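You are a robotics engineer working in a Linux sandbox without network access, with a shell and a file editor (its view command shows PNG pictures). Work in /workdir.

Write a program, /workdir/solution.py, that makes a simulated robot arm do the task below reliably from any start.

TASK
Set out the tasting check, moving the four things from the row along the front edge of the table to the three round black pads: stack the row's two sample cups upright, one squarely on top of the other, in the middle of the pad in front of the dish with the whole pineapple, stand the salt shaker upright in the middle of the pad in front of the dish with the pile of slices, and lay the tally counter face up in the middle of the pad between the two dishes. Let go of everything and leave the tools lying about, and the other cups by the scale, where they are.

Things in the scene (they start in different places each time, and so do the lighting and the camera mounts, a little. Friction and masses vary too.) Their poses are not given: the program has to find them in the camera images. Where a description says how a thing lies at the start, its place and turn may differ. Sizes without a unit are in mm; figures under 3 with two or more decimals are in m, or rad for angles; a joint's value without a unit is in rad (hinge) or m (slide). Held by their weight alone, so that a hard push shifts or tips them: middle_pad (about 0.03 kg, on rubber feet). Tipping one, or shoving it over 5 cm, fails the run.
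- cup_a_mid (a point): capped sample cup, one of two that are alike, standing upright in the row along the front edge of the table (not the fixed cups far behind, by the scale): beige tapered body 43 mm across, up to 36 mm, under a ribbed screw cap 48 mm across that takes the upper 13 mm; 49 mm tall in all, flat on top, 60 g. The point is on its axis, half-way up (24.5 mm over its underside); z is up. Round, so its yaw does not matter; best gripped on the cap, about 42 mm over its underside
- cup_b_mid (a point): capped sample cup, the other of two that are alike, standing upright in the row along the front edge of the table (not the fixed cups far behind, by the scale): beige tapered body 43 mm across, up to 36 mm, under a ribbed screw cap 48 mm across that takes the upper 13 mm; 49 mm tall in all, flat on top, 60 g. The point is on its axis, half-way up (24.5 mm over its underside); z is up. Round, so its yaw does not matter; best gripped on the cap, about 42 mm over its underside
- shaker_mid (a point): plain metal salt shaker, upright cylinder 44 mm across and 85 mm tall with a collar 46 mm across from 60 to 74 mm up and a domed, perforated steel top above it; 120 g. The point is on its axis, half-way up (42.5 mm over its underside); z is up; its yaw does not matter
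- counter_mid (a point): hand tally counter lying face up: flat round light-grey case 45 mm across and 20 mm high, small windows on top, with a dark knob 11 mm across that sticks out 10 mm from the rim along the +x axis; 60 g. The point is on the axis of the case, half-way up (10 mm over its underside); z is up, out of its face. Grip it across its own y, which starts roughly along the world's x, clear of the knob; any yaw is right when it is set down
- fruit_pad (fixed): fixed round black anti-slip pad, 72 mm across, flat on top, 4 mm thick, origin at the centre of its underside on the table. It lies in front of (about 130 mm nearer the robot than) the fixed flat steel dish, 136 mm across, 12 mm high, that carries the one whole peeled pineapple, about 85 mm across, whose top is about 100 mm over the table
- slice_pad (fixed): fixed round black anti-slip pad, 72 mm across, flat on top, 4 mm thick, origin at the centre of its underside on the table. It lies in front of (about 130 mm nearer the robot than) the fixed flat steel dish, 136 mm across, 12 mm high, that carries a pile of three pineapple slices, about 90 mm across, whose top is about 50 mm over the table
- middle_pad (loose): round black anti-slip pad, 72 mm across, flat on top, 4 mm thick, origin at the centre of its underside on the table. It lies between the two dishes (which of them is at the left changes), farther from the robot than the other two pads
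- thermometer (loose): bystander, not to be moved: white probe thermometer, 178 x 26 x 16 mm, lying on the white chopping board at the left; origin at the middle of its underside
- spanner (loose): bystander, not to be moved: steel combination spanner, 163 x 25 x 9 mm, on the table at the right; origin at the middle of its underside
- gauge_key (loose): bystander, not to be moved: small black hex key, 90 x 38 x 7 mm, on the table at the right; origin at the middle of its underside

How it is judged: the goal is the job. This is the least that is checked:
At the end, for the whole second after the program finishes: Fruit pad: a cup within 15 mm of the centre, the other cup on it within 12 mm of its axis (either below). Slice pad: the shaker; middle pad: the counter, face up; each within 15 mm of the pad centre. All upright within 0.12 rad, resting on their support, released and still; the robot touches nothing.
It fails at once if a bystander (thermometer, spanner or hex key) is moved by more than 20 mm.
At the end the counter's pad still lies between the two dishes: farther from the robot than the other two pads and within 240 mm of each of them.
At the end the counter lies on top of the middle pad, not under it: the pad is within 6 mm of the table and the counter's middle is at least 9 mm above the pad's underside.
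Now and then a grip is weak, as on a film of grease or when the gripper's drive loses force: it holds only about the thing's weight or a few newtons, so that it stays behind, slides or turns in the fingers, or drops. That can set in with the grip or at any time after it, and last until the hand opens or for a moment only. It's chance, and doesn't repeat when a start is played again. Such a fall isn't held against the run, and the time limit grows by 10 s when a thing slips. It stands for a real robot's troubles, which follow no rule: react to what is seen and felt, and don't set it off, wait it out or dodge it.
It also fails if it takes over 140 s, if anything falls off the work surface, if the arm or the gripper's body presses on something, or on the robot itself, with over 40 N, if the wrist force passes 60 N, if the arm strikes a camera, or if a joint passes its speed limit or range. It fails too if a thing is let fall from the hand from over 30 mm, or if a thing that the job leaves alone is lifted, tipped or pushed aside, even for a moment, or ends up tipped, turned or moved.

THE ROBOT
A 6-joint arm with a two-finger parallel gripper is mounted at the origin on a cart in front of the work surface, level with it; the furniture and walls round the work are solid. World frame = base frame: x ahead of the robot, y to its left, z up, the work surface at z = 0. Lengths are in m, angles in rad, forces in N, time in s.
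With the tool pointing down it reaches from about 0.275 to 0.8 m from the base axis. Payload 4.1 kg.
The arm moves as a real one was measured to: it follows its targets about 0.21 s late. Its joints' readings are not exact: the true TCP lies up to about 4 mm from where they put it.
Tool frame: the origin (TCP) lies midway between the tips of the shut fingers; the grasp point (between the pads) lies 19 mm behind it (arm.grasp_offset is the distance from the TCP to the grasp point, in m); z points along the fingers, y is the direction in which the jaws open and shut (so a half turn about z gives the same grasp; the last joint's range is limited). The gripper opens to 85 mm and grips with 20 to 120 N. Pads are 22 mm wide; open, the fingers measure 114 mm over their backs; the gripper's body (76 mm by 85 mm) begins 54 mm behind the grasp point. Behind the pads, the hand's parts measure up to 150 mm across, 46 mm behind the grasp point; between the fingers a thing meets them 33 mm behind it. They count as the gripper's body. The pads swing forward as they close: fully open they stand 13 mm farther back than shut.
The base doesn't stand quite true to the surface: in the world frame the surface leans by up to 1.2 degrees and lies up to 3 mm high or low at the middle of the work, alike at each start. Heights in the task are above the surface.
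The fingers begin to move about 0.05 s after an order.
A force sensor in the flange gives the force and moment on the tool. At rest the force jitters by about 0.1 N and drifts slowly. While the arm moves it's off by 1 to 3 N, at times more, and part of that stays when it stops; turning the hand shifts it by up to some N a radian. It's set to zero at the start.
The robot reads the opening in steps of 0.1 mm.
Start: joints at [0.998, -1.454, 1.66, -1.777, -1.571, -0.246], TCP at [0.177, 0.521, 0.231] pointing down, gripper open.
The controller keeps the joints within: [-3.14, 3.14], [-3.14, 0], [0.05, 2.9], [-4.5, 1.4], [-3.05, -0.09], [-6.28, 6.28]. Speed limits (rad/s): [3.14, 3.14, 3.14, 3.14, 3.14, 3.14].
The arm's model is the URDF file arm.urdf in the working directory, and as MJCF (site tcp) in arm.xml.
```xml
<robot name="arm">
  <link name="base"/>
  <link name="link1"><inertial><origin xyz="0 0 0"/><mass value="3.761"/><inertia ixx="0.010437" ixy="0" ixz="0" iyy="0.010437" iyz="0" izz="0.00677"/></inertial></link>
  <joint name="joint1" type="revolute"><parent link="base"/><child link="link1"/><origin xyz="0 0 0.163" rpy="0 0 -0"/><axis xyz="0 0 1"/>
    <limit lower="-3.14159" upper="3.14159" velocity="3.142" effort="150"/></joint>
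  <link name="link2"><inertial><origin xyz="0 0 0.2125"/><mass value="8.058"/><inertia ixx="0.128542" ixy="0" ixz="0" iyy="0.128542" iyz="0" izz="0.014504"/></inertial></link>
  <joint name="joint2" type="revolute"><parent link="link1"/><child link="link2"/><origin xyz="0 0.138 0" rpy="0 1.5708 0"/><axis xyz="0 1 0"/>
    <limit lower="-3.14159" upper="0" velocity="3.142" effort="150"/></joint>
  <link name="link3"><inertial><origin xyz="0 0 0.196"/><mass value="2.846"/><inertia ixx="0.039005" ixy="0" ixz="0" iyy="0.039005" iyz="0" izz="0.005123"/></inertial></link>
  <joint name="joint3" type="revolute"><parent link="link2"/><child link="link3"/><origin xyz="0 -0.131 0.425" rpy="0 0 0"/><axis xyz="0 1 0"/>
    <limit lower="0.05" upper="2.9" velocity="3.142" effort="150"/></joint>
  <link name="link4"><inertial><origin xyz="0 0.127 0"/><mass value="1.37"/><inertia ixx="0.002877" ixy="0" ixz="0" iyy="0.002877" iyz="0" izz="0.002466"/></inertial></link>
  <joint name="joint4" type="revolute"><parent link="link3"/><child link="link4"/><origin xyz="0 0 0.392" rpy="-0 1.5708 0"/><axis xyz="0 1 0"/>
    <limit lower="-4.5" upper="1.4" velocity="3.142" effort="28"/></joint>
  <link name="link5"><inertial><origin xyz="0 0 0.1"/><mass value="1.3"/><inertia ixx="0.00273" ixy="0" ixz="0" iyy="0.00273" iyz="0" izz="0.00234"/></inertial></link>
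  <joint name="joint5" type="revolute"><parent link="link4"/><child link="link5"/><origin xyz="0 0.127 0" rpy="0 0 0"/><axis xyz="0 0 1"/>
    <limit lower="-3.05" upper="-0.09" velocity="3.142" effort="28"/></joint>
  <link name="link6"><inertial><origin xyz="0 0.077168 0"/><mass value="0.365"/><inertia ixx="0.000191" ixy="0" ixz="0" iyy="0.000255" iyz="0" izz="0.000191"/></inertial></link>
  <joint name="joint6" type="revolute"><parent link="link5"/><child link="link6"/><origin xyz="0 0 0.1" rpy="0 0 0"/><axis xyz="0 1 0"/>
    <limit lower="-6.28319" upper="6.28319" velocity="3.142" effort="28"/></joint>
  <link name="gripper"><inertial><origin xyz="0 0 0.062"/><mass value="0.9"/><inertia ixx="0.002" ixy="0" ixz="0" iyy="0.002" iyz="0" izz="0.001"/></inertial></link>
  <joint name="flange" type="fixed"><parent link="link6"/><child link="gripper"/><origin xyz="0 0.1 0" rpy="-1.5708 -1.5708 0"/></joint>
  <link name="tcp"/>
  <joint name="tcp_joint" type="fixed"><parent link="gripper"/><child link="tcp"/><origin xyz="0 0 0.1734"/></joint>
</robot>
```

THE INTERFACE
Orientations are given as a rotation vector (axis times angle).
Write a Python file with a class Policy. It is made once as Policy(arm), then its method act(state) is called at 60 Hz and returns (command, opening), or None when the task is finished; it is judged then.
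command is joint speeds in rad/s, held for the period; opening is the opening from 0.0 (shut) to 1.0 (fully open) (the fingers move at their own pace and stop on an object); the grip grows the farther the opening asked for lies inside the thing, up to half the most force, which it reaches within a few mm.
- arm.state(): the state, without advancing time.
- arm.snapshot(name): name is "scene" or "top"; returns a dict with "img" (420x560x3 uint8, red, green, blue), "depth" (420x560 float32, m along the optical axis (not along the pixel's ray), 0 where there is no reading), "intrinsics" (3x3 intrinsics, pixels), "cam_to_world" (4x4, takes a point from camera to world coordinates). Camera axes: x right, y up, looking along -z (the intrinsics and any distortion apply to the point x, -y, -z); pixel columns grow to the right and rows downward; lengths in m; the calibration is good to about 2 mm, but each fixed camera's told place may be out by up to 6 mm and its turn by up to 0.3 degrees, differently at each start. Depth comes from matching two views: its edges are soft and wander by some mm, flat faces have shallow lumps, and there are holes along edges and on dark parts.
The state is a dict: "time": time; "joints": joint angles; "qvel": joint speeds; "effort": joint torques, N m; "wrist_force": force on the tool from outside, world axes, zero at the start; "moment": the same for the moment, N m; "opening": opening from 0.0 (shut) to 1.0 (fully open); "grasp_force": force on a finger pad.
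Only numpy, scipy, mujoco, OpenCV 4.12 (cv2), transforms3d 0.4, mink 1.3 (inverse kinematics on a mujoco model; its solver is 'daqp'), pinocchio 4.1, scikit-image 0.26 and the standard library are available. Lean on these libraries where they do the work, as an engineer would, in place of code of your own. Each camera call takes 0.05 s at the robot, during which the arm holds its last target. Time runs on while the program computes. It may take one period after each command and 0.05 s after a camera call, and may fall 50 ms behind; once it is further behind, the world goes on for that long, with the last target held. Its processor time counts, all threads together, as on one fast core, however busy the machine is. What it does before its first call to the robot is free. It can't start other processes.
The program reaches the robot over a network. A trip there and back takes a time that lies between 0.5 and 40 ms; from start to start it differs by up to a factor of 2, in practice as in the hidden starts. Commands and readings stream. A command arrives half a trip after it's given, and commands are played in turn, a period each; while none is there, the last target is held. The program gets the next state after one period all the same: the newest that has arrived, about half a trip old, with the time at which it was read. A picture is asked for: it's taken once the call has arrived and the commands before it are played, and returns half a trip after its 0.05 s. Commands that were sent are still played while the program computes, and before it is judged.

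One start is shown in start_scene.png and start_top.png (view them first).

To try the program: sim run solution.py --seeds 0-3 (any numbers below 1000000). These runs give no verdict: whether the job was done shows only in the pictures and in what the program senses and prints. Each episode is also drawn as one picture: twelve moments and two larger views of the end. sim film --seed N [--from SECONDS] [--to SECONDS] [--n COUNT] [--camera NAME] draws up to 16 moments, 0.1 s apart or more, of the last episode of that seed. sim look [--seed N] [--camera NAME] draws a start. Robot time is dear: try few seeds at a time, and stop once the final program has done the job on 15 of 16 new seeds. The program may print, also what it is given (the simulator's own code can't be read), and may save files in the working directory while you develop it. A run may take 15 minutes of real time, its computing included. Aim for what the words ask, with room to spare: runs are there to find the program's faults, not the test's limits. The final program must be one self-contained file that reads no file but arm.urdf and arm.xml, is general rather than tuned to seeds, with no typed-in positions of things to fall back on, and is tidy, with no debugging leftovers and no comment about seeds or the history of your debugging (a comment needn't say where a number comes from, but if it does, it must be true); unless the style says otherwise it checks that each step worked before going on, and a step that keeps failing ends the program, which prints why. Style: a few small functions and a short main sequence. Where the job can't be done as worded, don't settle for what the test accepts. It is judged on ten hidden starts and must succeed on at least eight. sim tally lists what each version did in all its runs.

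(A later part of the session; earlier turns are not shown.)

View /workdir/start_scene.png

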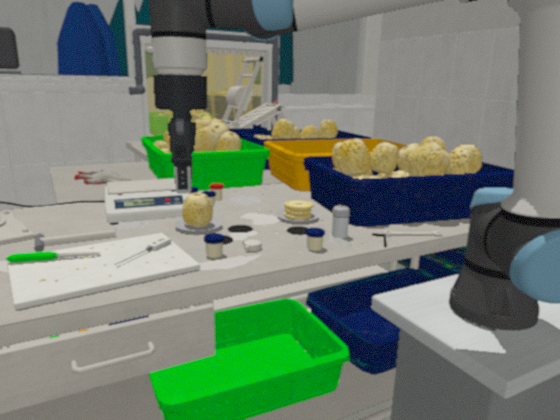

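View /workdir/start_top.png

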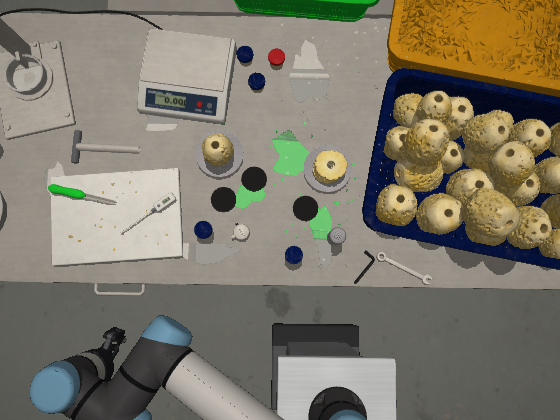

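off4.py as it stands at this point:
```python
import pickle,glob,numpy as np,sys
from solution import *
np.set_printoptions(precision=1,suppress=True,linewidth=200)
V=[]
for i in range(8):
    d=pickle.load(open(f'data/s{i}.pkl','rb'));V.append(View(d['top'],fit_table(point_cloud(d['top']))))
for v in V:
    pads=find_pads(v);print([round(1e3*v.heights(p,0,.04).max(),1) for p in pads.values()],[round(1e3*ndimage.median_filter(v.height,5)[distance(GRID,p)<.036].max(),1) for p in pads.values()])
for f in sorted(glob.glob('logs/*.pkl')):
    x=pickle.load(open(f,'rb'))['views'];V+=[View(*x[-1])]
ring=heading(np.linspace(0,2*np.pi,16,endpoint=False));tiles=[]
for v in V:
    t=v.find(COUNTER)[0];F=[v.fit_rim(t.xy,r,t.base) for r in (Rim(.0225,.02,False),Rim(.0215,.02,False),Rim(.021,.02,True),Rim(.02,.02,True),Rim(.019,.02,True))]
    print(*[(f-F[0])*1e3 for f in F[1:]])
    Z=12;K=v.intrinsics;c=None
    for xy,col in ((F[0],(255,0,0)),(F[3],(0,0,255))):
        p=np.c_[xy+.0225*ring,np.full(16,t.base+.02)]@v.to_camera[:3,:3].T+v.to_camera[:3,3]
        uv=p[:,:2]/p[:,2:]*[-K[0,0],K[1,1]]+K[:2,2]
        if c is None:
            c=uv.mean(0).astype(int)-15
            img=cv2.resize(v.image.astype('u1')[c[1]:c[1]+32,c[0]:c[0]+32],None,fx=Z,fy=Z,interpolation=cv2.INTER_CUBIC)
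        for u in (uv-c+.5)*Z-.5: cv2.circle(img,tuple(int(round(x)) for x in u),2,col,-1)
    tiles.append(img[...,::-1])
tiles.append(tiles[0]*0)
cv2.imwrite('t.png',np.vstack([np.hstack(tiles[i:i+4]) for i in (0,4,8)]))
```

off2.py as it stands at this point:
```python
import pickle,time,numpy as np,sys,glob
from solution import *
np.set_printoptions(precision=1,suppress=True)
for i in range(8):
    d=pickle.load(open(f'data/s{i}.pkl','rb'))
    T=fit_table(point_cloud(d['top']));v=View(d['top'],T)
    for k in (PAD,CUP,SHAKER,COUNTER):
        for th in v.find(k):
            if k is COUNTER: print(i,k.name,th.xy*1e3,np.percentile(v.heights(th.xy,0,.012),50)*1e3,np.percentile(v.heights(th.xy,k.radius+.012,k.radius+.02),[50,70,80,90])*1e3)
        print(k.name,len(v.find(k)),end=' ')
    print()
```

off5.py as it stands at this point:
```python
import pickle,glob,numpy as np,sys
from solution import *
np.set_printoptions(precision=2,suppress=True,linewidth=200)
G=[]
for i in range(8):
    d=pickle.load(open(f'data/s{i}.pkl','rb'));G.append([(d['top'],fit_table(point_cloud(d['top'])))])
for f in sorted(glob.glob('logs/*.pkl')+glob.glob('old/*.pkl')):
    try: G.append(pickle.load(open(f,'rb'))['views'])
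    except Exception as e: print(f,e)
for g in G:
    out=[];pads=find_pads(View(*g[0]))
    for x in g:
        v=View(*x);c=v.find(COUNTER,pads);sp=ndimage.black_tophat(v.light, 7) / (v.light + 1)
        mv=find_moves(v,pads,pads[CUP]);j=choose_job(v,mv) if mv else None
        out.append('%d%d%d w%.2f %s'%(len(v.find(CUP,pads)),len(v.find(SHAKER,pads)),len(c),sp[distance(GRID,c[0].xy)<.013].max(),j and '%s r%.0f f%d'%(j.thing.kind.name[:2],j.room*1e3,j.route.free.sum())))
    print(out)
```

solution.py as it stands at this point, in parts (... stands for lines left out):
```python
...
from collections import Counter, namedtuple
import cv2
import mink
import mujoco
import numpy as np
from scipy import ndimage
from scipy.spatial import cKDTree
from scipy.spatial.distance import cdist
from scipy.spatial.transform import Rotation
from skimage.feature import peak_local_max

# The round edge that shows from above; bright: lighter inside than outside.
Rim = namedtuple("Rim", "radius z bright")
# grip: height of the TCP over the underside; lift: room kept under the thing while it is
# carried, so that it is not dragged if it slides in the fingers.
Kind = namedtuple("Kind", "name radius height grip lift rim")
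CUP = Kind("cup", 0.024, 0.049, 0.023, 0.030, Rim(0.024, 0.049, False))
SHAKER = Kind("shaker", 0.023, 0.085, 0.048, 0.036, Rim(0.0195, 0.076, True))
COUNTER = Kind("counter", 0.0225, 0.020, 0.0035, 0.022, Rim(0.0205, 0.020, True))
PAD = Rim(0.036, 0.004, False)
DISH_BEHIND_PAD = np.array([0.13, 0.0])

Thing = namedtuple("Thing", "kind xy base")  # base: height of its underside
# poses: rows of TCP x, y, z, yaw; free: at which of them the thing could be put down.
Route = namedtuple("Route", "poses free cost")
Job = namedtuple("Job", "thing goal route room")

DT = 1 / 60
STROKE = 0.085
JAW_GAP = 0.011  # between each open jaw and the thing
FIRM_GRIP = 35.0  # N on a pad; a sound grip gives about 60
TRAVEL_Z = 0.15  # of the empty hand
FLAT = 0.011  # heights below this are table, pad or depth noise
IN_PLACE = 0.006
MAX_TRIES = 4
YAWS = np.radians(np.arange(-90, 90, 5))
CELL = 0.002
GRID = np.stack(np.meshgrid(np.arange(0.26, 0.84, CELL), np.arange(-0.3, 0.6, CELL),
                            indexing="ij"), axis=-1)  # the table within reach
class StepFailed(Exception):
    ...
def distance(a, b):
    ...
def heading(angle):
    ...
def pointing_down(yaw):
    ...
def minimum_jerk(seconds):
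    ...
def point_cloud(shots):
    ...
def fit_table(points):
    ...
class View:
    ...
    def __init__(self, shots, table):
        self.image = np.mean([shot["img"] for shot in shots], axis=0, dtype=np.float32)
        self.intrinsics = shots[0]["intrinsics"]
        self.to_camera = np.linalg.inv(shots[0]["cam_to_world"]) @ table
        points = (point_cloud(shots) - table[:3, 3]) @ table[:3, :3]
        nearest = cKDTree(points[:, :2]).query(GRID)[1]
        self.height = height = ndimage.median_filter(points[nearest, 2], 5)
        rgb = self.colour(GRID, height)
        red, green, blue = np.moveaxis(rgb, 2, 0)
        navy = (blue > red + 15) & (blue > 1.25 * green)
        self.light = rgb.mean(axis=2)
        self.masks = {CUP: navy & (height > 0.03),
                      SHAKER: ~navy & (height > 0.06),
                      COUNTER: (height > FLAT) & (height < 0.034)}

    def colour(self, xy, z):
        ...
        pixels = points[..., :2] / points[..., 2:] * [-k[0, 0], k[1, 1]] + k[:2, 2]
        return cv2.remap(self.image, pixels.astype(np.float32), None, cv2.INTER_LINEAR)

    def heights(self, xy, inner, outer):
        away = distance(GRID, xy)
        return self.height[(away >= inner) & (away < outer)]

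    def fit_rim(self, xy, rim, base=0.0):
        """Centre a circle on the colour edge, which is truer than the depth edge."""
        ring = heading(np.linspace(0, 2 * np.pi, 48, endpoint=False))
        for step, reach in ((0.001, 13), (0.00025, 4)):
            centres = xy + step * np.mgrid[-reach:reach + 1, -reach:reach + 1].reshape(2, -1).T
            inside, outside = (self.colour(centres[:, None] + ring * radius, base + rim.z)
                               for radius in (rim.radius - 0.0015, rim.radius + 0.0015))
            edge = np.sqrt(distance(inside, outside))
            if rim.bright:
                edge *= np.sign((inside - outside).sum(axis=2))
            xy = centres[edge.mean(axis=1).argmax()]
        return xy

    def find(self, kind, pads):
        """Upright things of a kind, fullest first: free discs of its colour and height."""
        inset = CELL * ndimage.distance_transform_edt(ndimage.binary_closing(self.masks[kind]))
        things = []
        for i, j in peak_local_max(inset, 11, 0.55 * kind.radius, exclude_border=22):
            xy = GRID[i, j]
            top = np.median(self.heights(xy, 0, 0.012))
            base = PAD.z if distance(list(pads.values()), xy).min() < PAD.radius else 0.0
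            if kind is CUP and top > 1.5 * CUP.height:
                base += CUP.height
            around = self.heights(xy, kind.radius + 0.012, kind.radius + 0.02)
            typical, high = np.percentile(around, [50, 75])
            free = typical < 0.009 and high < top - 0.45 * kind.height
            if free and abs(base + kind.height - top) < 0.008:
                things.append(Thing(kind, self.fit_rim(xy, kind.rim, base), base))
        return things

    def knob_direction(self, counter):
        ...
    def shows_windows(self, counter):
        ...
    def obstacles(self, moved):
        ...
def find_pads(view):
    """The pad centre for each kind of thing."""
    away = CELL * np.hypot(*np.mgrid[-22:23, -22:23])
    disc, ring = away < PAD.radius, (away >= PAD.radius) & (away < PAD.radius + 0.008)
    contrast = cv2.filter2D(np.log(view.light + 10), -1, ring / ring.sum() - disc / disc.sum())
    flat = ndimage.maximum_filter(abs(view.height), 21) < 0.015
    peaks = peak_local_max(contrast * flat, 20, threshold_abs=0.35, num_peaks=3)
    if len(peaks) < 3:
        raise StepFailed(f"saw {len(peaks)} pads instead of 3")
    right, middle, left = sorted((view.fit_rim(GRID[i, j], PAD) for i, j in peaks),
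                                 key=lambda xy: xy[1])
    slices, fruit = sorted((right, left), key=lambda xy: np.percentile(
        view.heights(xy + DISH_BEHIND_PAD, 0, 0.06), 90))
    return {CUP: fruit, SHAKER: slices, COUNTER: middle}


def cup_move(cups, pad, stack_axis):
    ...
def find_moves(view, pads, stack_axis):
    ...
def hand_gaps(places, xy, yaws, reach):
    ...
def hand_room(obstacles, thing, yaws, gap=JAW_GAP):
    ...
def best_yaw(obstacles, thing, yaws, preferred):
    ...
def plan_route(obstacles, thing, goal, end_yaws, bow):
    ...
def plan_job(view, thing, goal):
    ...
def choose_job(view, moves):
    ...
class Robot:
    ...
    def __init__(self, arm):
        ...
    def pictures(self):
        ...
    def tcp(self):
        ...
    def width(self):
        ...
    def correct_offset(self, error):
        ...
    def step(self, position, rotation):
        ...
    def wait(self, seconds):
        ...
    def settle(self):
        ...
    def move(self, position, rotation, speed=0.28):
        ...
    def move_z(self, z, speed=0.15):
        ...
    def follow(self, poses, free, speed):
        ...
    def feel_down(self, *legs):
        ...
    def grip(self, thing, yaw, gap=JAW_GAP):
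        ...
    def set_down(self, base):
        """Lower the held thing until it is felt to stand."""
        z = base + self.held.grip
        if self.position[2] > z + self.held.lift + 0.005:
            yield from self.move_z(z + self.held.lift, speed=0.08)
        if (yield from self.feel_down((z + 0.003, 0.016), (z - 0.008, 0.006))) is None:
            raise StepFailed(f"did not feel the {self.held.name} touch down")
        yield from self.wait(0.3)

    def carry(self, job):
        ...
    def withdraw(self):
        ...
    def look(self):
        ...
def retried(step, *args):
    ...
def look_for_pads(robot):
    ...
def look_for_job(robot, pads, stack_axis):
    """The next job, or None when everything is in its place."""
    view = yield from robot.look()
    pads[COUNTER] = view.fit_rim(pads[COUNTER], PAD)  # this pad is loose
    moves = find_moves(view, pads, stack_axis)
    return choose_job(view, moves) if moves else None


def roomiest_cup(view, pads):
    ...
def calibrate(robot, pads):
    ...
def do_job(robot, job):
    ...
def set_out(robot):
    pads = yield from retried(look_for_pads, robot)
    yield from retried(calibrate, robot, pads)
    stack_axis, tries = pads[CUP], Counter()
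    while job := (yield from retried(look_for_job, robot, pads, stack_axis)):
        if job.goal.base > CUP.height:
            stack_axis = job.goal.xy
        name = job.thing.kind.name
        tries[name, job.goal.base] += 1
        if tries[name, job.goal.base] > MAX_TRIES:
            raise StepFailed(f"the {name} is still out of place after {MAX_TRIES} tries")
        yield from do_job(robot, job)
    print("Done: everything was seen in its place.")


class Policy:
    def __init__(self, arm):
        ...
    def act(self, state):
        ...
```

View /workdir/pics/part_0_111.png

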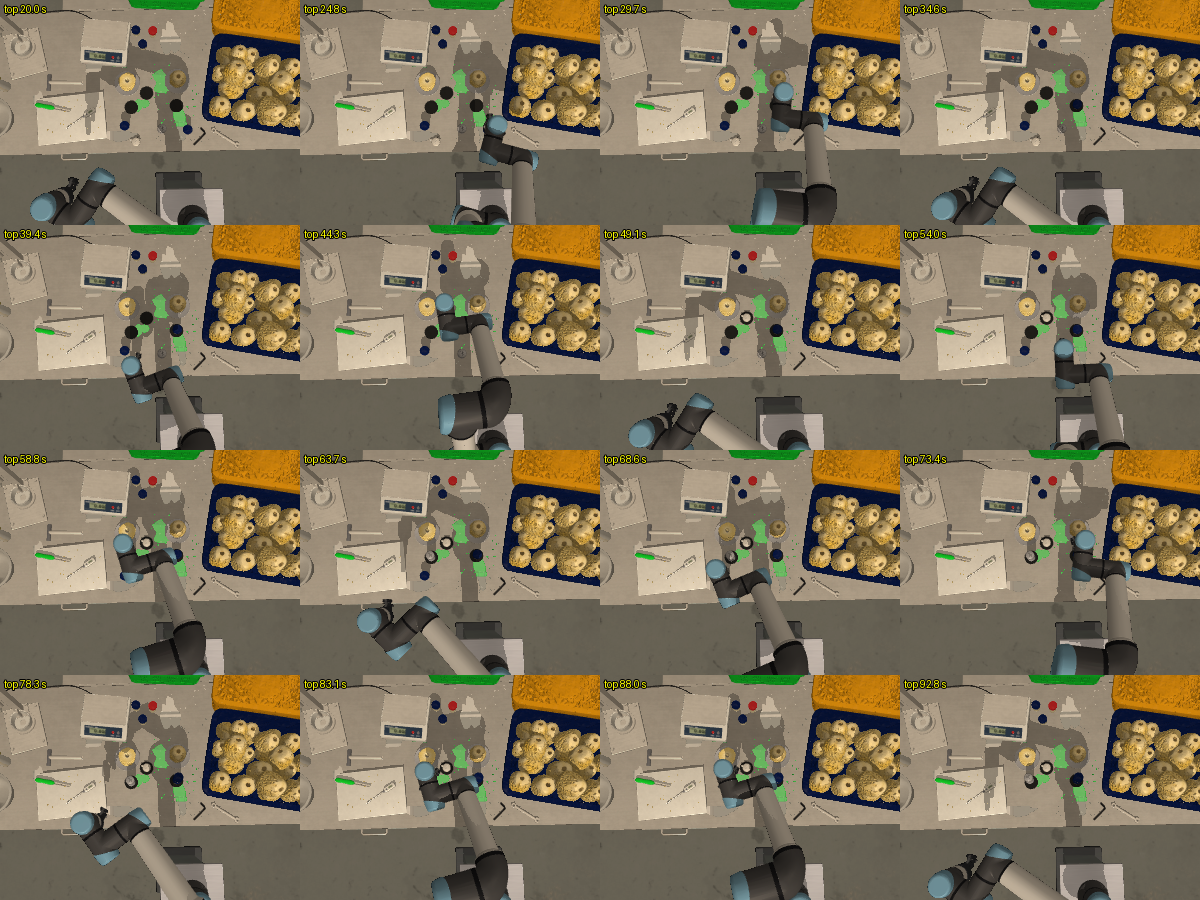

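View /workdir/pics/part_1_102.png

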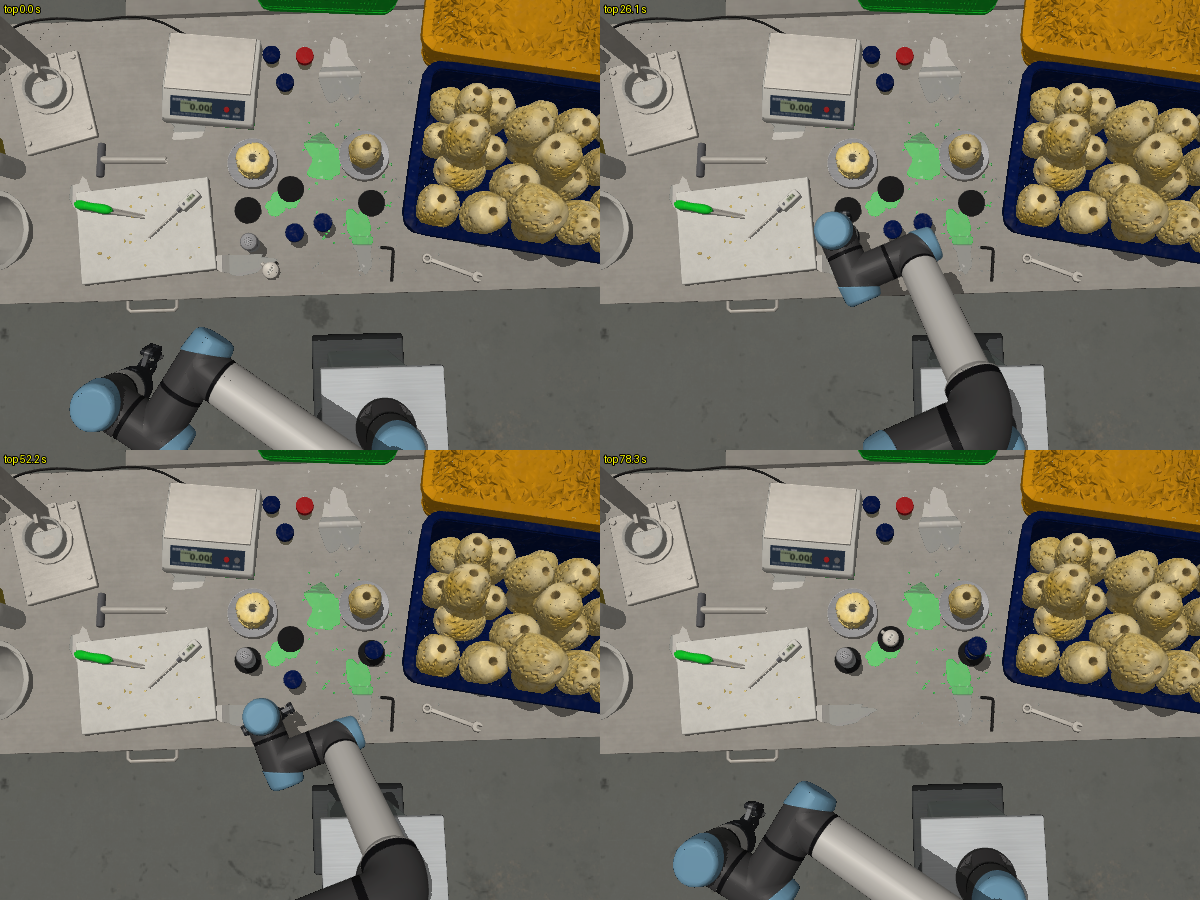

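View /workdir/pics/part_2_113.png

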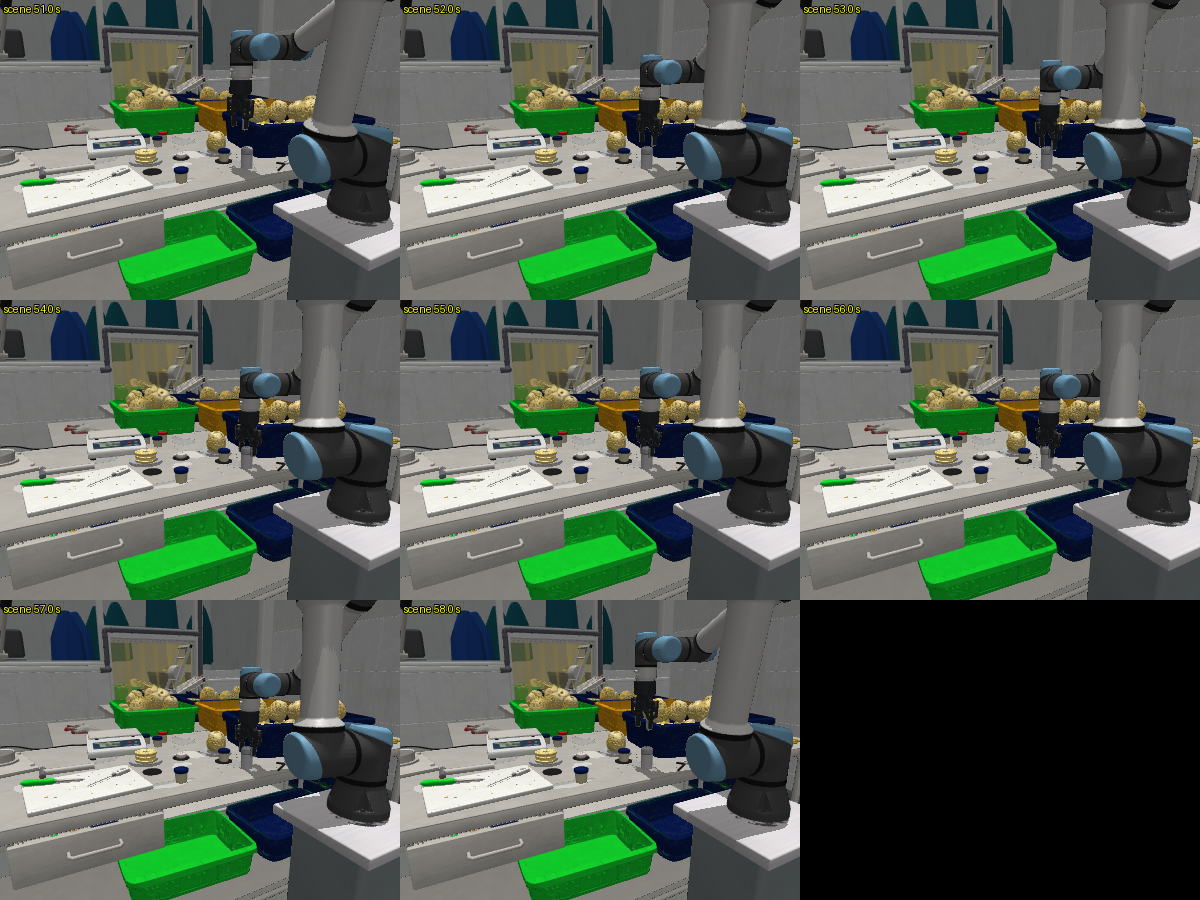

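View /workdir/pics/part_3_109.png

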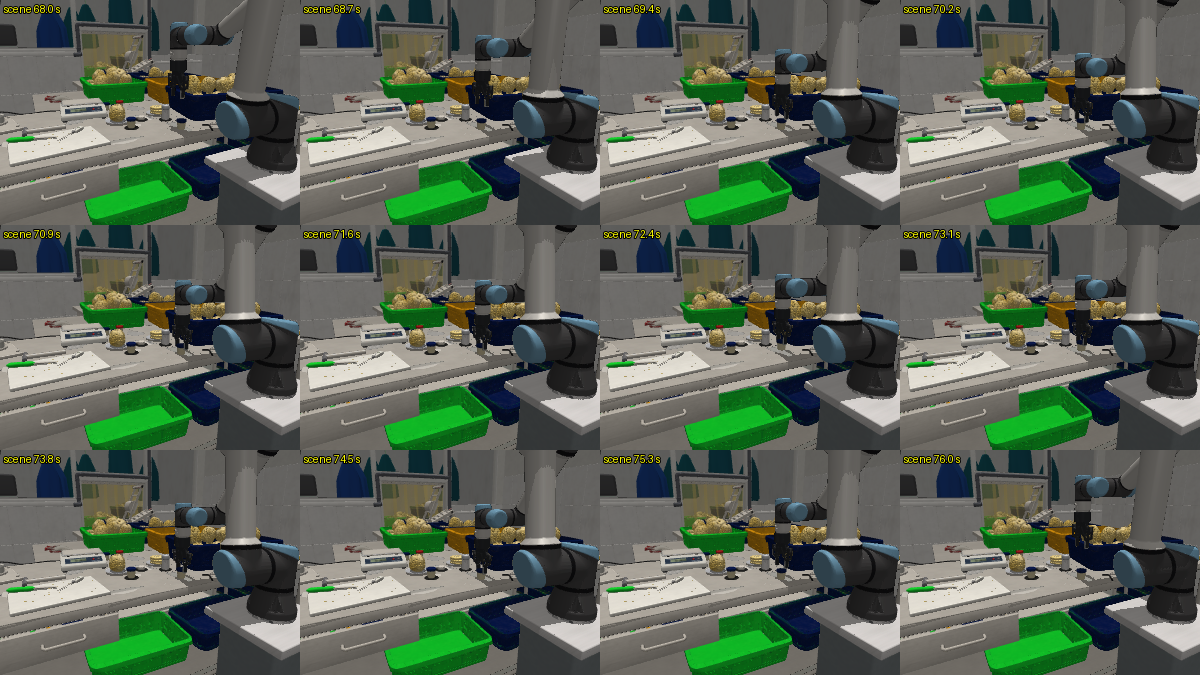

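```bash
cd /workdir; mv logs/* old/; rm old/6188*; cat solution.py tail.py > dev.py; sim run dev.py --seeds 111; cat > off4.py <<'E'
import pickle,glob,numpy as np,sys
from solution import *
np.set_printoptions(precision=1,suppress=True,linewidth=200)
x=pickle.load(open(glob.glob('logs/*')[0],'rb'))['views'];V=[View(*a) for a in x];pads=find_pads(V[0])
ring=heading(np.linspace(0,2*np.pi,16,endpoint=False));tiles=[]
for v,k in [(V[0],SHAKER),(V[0],COUNTER),(V[-1],COUNTER),(V[-1],CUP)]+[(v,SHAKER) for v in V[-4:]]:
    t=v.find(k,pads)[0];print(k.name,(t.xy-pads[k])*1e3)
    Z=12;K=v.intrinsics;c=None
    for xy,r,z,col in ((t.xy,k.rim.radius,k.rim.z,(255,0,0)),(t.xy,k.radius,0,(0,0,255))):
        p=np.c_[xy+r*ring,np.full(16,t.base+z)]@v.to_camera[:3,:3].T+v.to_camera[:3,3]
        uv=p[:,:2]/p[:,2:]*[-K[0,0],K[1,1]]+K[:2,2]
        if c is None:
            c=uv.mean(0).astype(int)-16
            img=cv2.resize(v.image.astype('u1')[c[1]:c[1]+38,c[0]:c[0]+38],None,fx=Z,fy=Z,interpolation=cv2.INTER_CUBIC)
        for u in (uv-c+.5)*Z-.5: cv2.circle(img,tuple(int(round(x)) for x in u),2,col,-1)
    tiles.append(img[...,::-1])
cv2.imwrite('t.png',np.vstack([np.hstack(tiles[i:i+4]) for i in (0,4)]))
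E
python off4.py
```

View /workdir/t.png

```text
seed 111: ran (106.62 s, 3.27 s of it while the program computed)
  peaks (forces smoothed over 0.04 s; joint_speed as a share of its limit): {'wrist_N': 11.23, 'joint_speed': 0.63}
  printed:
    26.5 cup [448.5   6. ] -> [579.8  53.5] yaw [ 0. 35.] lift 34 room 25 w 46.3 f 60
         set down at dz 0.7
    40.2 counter [395.  269.8] -> [651.8 209.8] yaw [-20. -20.] lift 26 room 25 w 42.6 f 60
         set down at dz 1.2
    54.5 shaker [455.8 135.8] -> [577.  292.5] yaw [0. 0.] lift 40 room 25 w 43.4 f 60
         set down at dz 1.2
    68.0 cup [477.3 323.5] -> [580.5  51.3] yaw [30. 30.] lift 83 room 25 w 46.3 f 60
         set down at dz -0.5
    82.9 shaker [564.3 284.8] -> [577.  292.5] yaw [-30. -30.] lift 86 room 1 w 42.9 f 60
         set down at dz 1.0
    97.2 shaker [587.8 300. ] -> [577.  292.5] yaw [0. 0.] lift 40 room 15 w 43.4 f 60
         set down at dz 0.6
    Done: everything was seen in its place.
    offset [-2.5  5.3 -0.3] final [('cup', 0.053, array([-0.8, -3. ])), ('shaker', 0.004, array([0. , 0.3])), ('counter', 0.004, array([-2.8, -1.5]))]
    logs/5798_535.pkl
seed 111 drawn, picture: /workdir/pics/film_35_111.png
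1 run
shaker [-121.3 -156.5]
counter [-256.8   60. ]
counter [-2.8 -1.5]
cup [-0.8 -3. ]
shaker [-0.5  0. ]
shaker [-12.8  -7.7]
shaker [10.8  7.5]
shaker [0.  0.3]
```

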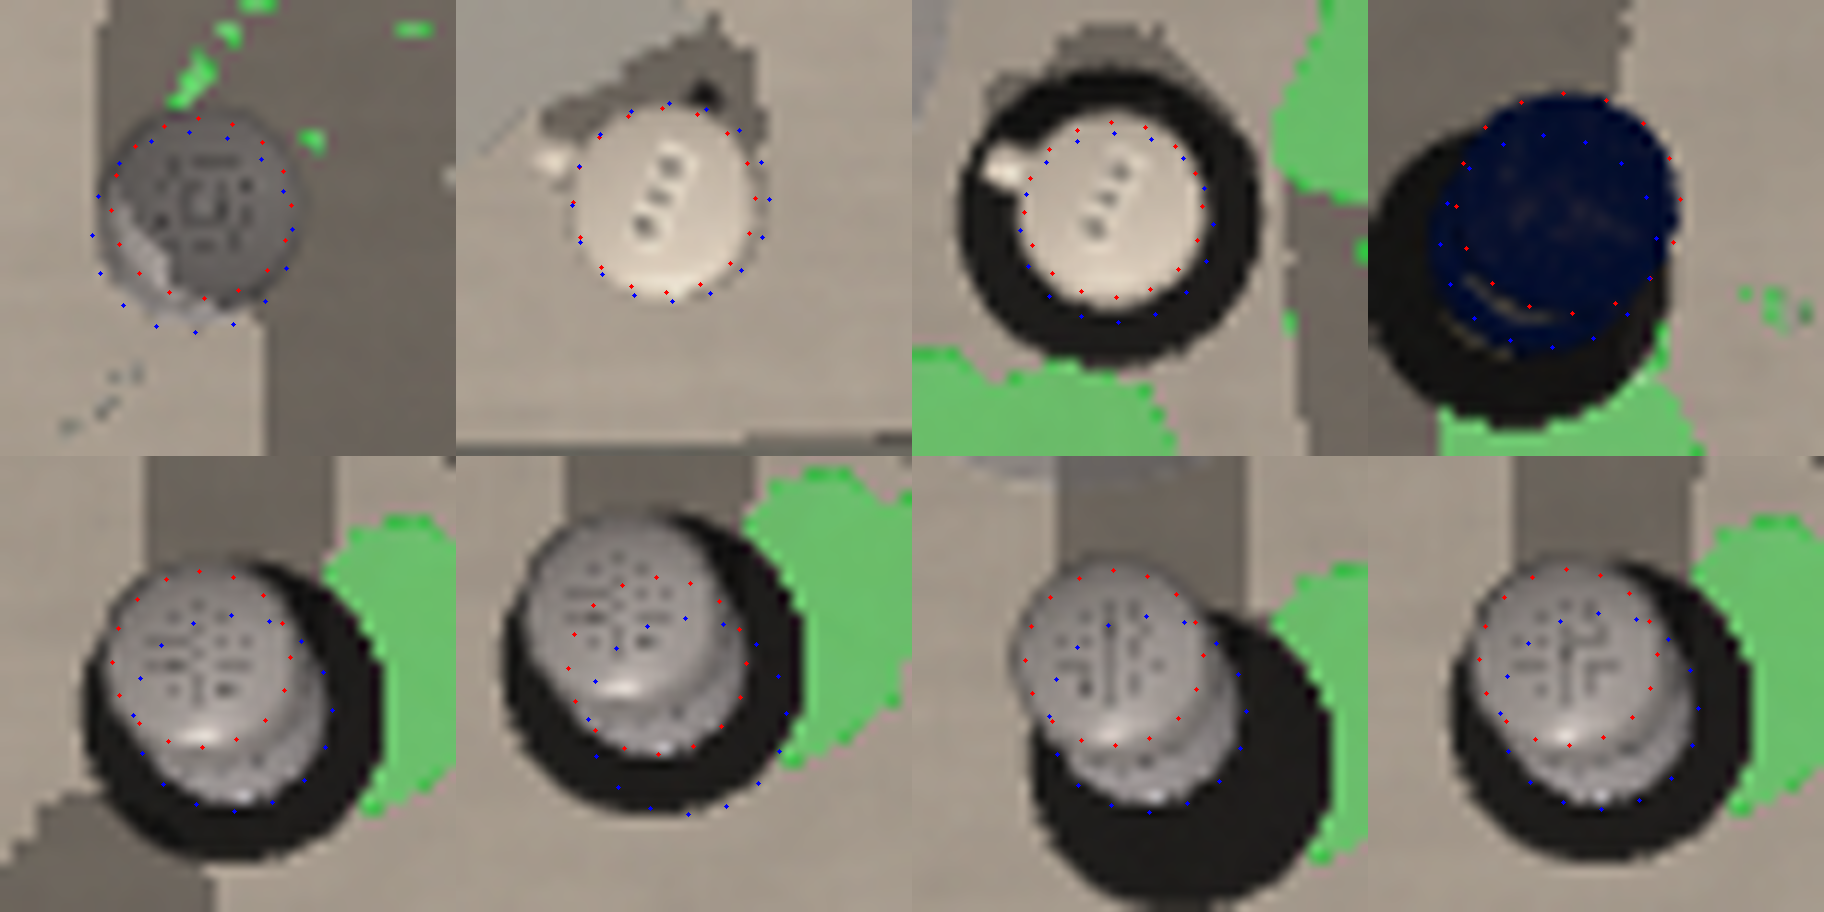

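```bash
cd /workdir; cat > off6.py <<'E'
import pickle,glob,numpy as np,sys
from solution import *
np.set_printoptions(precision=1,suppress=True,linewidth=200)
V=[]
for i in range(8):
    d=pickle.load(open(f'data/s{i}.pkl','rb'));v=View(d['top'],fit_table(point_cloud(d['top'])));V.append((v,find_pads(v)))
for f in sorted(glob.glob('old/*.pkl'))+glob.glob('logs/*.pkl'):
    x=pickle.load(open(f,'rb'))['views'];p=find_pads(View(*x[0]));V+=[(View(*a),p) for a in (x[:1]+x[-4:] if 'logs' in f else x[:1]+x[-1:])]
ring=heading(np.linspace(0,2*np.pi,48,endpoint=False))
def edge(v,C,r,z,signed=False):
    i,o=(v.colour(C[:,None]+ring*(r+s),z) for s in(-.0015,.0015));e=np.sqrt(distance(i,o))
    return e*np.sign((i-o).sum(2)) if signed else e
G=.001*np.mgrid[-18:19,-18:19].reshape(2,-1).T
for v,p in V:
    t=v.find(SHAKER,p)[0];m=v.masks[SHAKER]&(distance(GRID,t.xy)<.045);c0=GRID[m].mean(0)
    C=c0+G;cam=np.linalg.inv(v.to_camera)[:2,3];near=ring@(cam-t.xy)>0
    a=edge(v,C,.0195,t.base+.076,True).mean(1);b=edge(v,C,.0215,t.base)[:,near].mean(1);c=edge(v,C,.022,t.base+.074)[:,~near].mean(1)
    grey=v.image.mean(2);bh=np.minimum(ndimage.black_tophat(grey,3)/grey,.15).astype('f4');img=v.image;v.image=np.dstack([bh]*3)
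    rr=lambda rs:np.mean([v.colour(C[:,None]+ring*r,t.base+.083)[...,0].mean(1) for r in rs],0)
    h=100*(rr([.004,.007,.009,.011])-rr([.015,.017]));v.image=img
    out=[]
    for s in (a,a+b/2+c/2,a+b+c,h,a+b/2+c/2+h/2):
        k=s.argmax();far=distance(G,G[k])>.006;out.append('%s m%.1f'%(G[k]*1e3,s[k]-s[far].max()))
    print(*['%-18s'%o for o in out])
E
python off6.py
```

```text
[-1.  0.] m6.8     [0. 0.] m8.0       [-1. -2.] m8.9     [-2. -1.] m1.6     [-1. -1.] m10.3   
[-2. -2.] m5.7     [-2. -2.] m7.9     [-1. -2.] m8.9     [-3. -2.] m0.6     [-2. -2.] m9.3    
[-1.  2.] m5.7     [-1.  1.] m9.0     [0. 1.] m12.2      [-2.  2.] m0.5     [-1.  1.] m10.8   
[-1.  0.] m6.6     [0. 0.] m9.1       [0. 0.] m10.4      [0. 2.] m1.5       [0. 0.] m11.5     
[-1. -1.] m7.3     [ 0. -1.] m9.9     [ 0. -1.] m10.8    [ 0. -1.] m0.9     [ 0. -1.] m12.3   
[-3. -1.] m5.6     [-2. -1.] m8.6     [-2.  0.] m11.3    [-3. -3.] m0.6     [-2. -1.] m9.8    
[-1.  0.] m8.1     [-1. -1.] m8.6     [-1. -1.] m10.8    [-1.  0.] m0.8     [-1. -1.] m10.5   
[ 1. -2.] m6.5     [ 1. -1.] m10.6    [ 1. -1.] m14.8    [ 0. -3.] m0.4     [ 1. -1.] m11.8   
[-2.  2.] m5.7     [-1.  1.] m9.0     [-1.  1.] m12.6    [-3.  1.] m0.5     [-2.  1.] m10.6   
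[-2.  0.] m2.4     [-2. -1.] m3.0     [-2. -1.] m3.7     [-3.  1.] m0.4     [-2. -1.] m5.2    
[ 0. -1.] m6.6     [ 1. -1.] m10.7    [1. 0.] m14.2      [-1. -2.] m0.4     [ 1. -1.] m11.8   
[-1.  2.] m3.7     [0. 2.] m4.5       [0. 1.] m5.6       [-3.  2.] m1.6     [-1.  2.] m6.6    
[-2. -1.] m6.6     [-1. -1.] m9.3     [-1. -1.] m11.5    [-1.  1.] m1.6     [-1.  0.] m11.5   
[-3. -2.] m1.9     [-3. -2.] m5.1     [-3. -1.] m8.3     [-5. -2.] m3.4     [-3. -2.] m7.7    
[-1.  0.] m7.5     [-1.  0.] m9.3     [0. 0.] m9.9       [-1.  0.] m1.0     [-1.  0.] m12.2   
[-1.  1.] m3.8     [0. 1.] m4.8       [0. 1.] m5.9       [-3.  1.] m2.5     [-1.  1.] m7.2    
[0. 2.] m7.0       [0. 2.] m10.1      [0. 2.] m12.7      [-1.  3.] m3.0     [0. 2.] m11.8     
[-3. -1.] m4.8     [-4. -1.] m4.9     [-4. -1.] m5.1     [-4. -1.] m1.8     [-4. -1.] m7.8    
[-2. -1.] m5.7     [-1. -1.] m7.0     [-1.  0.] m9.7     [-3. -1.] m0.6     [-1.  0.] m7.3    
[-3. -1.] m2.7     [-3. -1.] m3.7     [-3. -1.] m4.4     [-5. -1.] m1.0     [-3. -1.] m5.8    
[0. 0.] m7.0       [0. 0.] m8.8       [ 0. -1.] m9.9     [-1.  0.] m1.6     [0. 0.] m10.3     
[-3.  1.] m2.3     [-2.  1.] m2.9     [-2.  1.] m3.5     [-4.  1.] m1.5     [-3.  1.] m5.5    
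[-1.  1.] m8.0     [-1.  0.] m8.3     [-1.  0.] m10.5    [-1.  1.] m0.8     [-1.  0.] m10.2   
[-4. -1.] m3.6     [-4. -1.] m3.8     [-4. -1.] m3.9     [-5. -3.] m1.7     [-4. -1.] m6.2    
[-1.  2.] m1.9     [-1.  3.] m3.1     [0. 2.] m4.5       [-1.  2.] m1.9     [0. 2.] m5.5      
[-14. -10.] m0.2   [-2. -2.] m2.6     [-2. -2.] m5.3     [-4. -4.] m1.4     [-2. -2.] m4.0    
[-14.  -9.] m0.2   [-1. -2.] m2.4     [-1. -1.] m5.0     [-3. -3.] m1.5     [-1. -2.] m3.9    
[-15. -10.] m1.1   [-2. -2.] m3.9     [-2. -2.] m9.0     [-3. -4.] m2.5     [-2. -2.] m5.3    
[-2. -2.] m0.2     [-2. -2.] m2.9     [-2. -2.] m5.6     [-3. -5.] m2.4     [-2. -2.] m4.4
```

```bash
cd /workdir; cp solution.py prev.py; python - <<'E'
s=open('solution.py').read()
def rep(a,b):
    global s
    assert s.count(a)==1,a
    s=s.replace(a,b)
rep('''# The round edge that shows from above; bright: lighter inside than outside.
Rim = namedtuple("Rim", "radius z bright")
''','''# A round edge that shows from above. bright: lighter inside than outside; side: only the
# half towards the camera (1) or away from it (-1) shows, or all of it (0).
Rim = namedtuple("Rim", "radius z bright side", defaults=(False, 0))
''')
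a=s.index('Kind = namedtuple'); b=s.index('DISH_BEHIND_PAD =')
s=s[:a]+'''Kind = namedtuple("Kind", "name radius height grip lift rims")
CUP = Kind("cup", 0.024, 0.049, 0.023, 0.030, (Rim(0.024, 0.049),))
SHAKER = Kind("shaker", 0.023, 0.085, 0.048, 0.036,
              (Rim(0.0195, 0.076, bright=True), Rim(0.022, 0.074, side=-1), Rim(0.0215, 0, side=1)))
COUNTER = Kind("counter", 0.0225, 0.020, 0.0035, 0.022, (Rim(0.0205, 0.020, bright=True),))
PAD = Rim(0.036, 0.004)
'''+s[b:]
a=s.index('    def fit_rim'); b=s.index('    def find(self')
s=s[:a]+'''    def rim_scores(self, centres, rim, base):
        """How clearly a rim shows in the picture, for each of some nearby centres."""
        ring = heading(np.linspace(0, 2 * np.pi, 48, endpoint=False))
        ring = ring[rim.side * ring @ (self.camera_xy - centres.mean(axis=0)) >= 0]
        inside, outside = (self.colour(centres[:, None] + ring * radius, base + rim.z)
                           for radius in (rim.radius - 0.0015, rim.radius + 0.0015))
        edge = np.sqrt(distance(inside, outside))
        if rim.bright:
            edge *= np.sign((inside - outside).sum(axis=2))
        return edge.mean(axis=1)

    def fit_rims(self, xy, rims, base=0.0):
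        """Centre rims on the colour edges, which are truer than the depth edges."""
        for step, reach in ((0.001, 9), (0.00025, 4)):
            centres = xy + step * np.mgrid[-reach:reach + 1, -reach:reach + 1].reshape(2, -1).T
            xy = centres[sum(self.rim_scores(centres, rim, base) for rim in rims).argmax()]
        return xy

'''+s[b:]
rep('''@ table
        points = (point_cloud''','''@ table
        self.camera_xy = np.linalg.inv(self.to_camera)[:2, 3]
        points = (point_cloud''')
rep('''                things.append(Thing(kind, self.fit_rim(xy, kind.rim, base), base))
''','''                blob = GRID[self.masks[kind] & (distance(GRID, xy) < kind.radius + 0.008)]
                things.append(Thing(kind, self.fit_rims(blob.mean(axis=0), kind.rims, base), base))
''')
rep("view.fit_rim(GRID[i, j], PAD)","view.fit_rims(GRID[i, j], [PAD])")
rep("view.fit_rim(pads[COUNTER], PAD)","view.fit_rims(pads[COUNTER], [PAD])")
# say that the grip was weak even when the touch-down could not be felt; report redone placings
rep('''        if (yield from self.feel_down((z + 0.003, 0.016), (z - 0.008, 0.006))) is None:
            raise StepFailed(f"did not feel the {self.held.name} touch down")
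''','''        touch = yield from self.feel_down((z + 0.003, 0.016), (z - 0.008, 0.006))
        if touch is None and not self.felt_weak:  # a weak grip slides before a touch is felt
            raise StepFailed(f"did not feel the {self.held.name} touch down")
''')
rep('''        yield from do_job(robot, job)
''','''        print(f"Moving the {name} by {1000 * distance(job.thing.xy, job.goal.xy):.0f} mm.")
        yield from do_job(robot, job)
''')
open('solution.py','w').write(s)
E
awk 'length>100' solution.py
cat > off7.py <<'E'
import pickle,glob,numpy as np
import solution as N, prev as O
np.set_printoptions(precision=1,suppress=True,linewidth=200)
G=[]
for i in range(8):
    d=pickle.load(open(f'data/s{i}.pkl','rb'));G.append([(d['top'],N.fit_table(N.point_cloud(d['top'])))])
for f in sorted(glob.glob('old/*.pkl'))+glob.glob('logs/*.pkl'): G.append(pickle.load(open(f,'rb'))['views'])
log=[];fr=N.View.fit_rims
def spy(s,xy,r,b=0.):
    o=fr(s,xy,r,b);log.append((round(r[0].radius,4),abs(o-xy).max()*1e3));return o
N.View.fit_rims=spy
for g in G:
    pads=N.find_pads(N.View(*g[0]));row=[]
    for x in g:
        n,o=N.View(*x),O.View(*x);d=[]
        for kn,ko in ((N.CUP,O.CUP),(N.SHAKER,O.SHAKER),(N.COUNTER,O.COUNTER)):
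            a,b=n.find(kn,pads),o.find(ko,pads);assert len(a)==len(b)
            d.append(max(N.distance(p.xy,q.xy) for p,q in zip(a,b))*1e3)
        row.append('%.0f/%.0f/%.0f'%tuple(d))
    print(*row,'| last shaker',(n.find(N.SHAKER,pads)[0].xy-pads[N.SHAKER])*1e3 if len(g)>1 else '')
for r in set(l[0] for l in log): print(r,'largest start error',max(l[1] for l in log if l[0]==r))
E
python off7.py
```

```text
0/1/0 | last shaker 
0/1/0 | last shaker 
0/1/0 | last shaker 
0/1/0 | last shaker 
0/1/0 | last shaker 
0/1/0 | last shaker 
0/1/0 | last shaker 
0/1/0 | last shaker 
0/1/0 0/1/0 0/1/0 0/0/0 0/1/0 0/0/0 0/1/0 0/0/0 | last shaker [ 1.4 -0.2]
0/1/0 0/1/0 0/1/0 0/1/0 0/1/0 0/1/0 0/1/0 0/1/0 | last shaker [ 1.1 -1.5]
0/1/0 0/1/0 0/1/0 0/1/0 0/1/0 0/1/0 0/1/0 | last shaker [9.5 5.2]
0/1/0 0/1/0 0/1/0 0/1/0 0/1/0 0/1/0 1/0/0 1/0/0 0/0/0 | last shaker [-1.3 -1.4]
0/1/0 0/1/0 0/1/0 0/1/0 0/1/0 0/1/0 0/1/0 0/1/0 | last shaker [-0.9  1.5]
0/1/0 0/1/0 0/1/0 0/0/0 0/1/0 0/0/0 0/1/0 | last shaker [-0.4  1. ]
0/1/0 0/1/0 0/0/0 0/0/0 0/0/0 0/0/0 | last shaker [0.9 2. ]
0/1/0 0/1/0 0/1/0 0/1/0 0/1/0 0/1/0 0/1/0 0/1/0 | last shaker [0.6 0. ]
0/1/0 0/1/0 0/1/0 0/1/0 0/1/0 2/1/0 0/1/0 0/15/0 0/1/0 0/0/0 | last shaker [-0.1  0.6]
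0.036 largest start error 1.4999999999999458
0.0205 largest start error 6.750000000000034
0.0195 largest start error 5.000000000000004
0.024 largest start error 6.249999999999978
```

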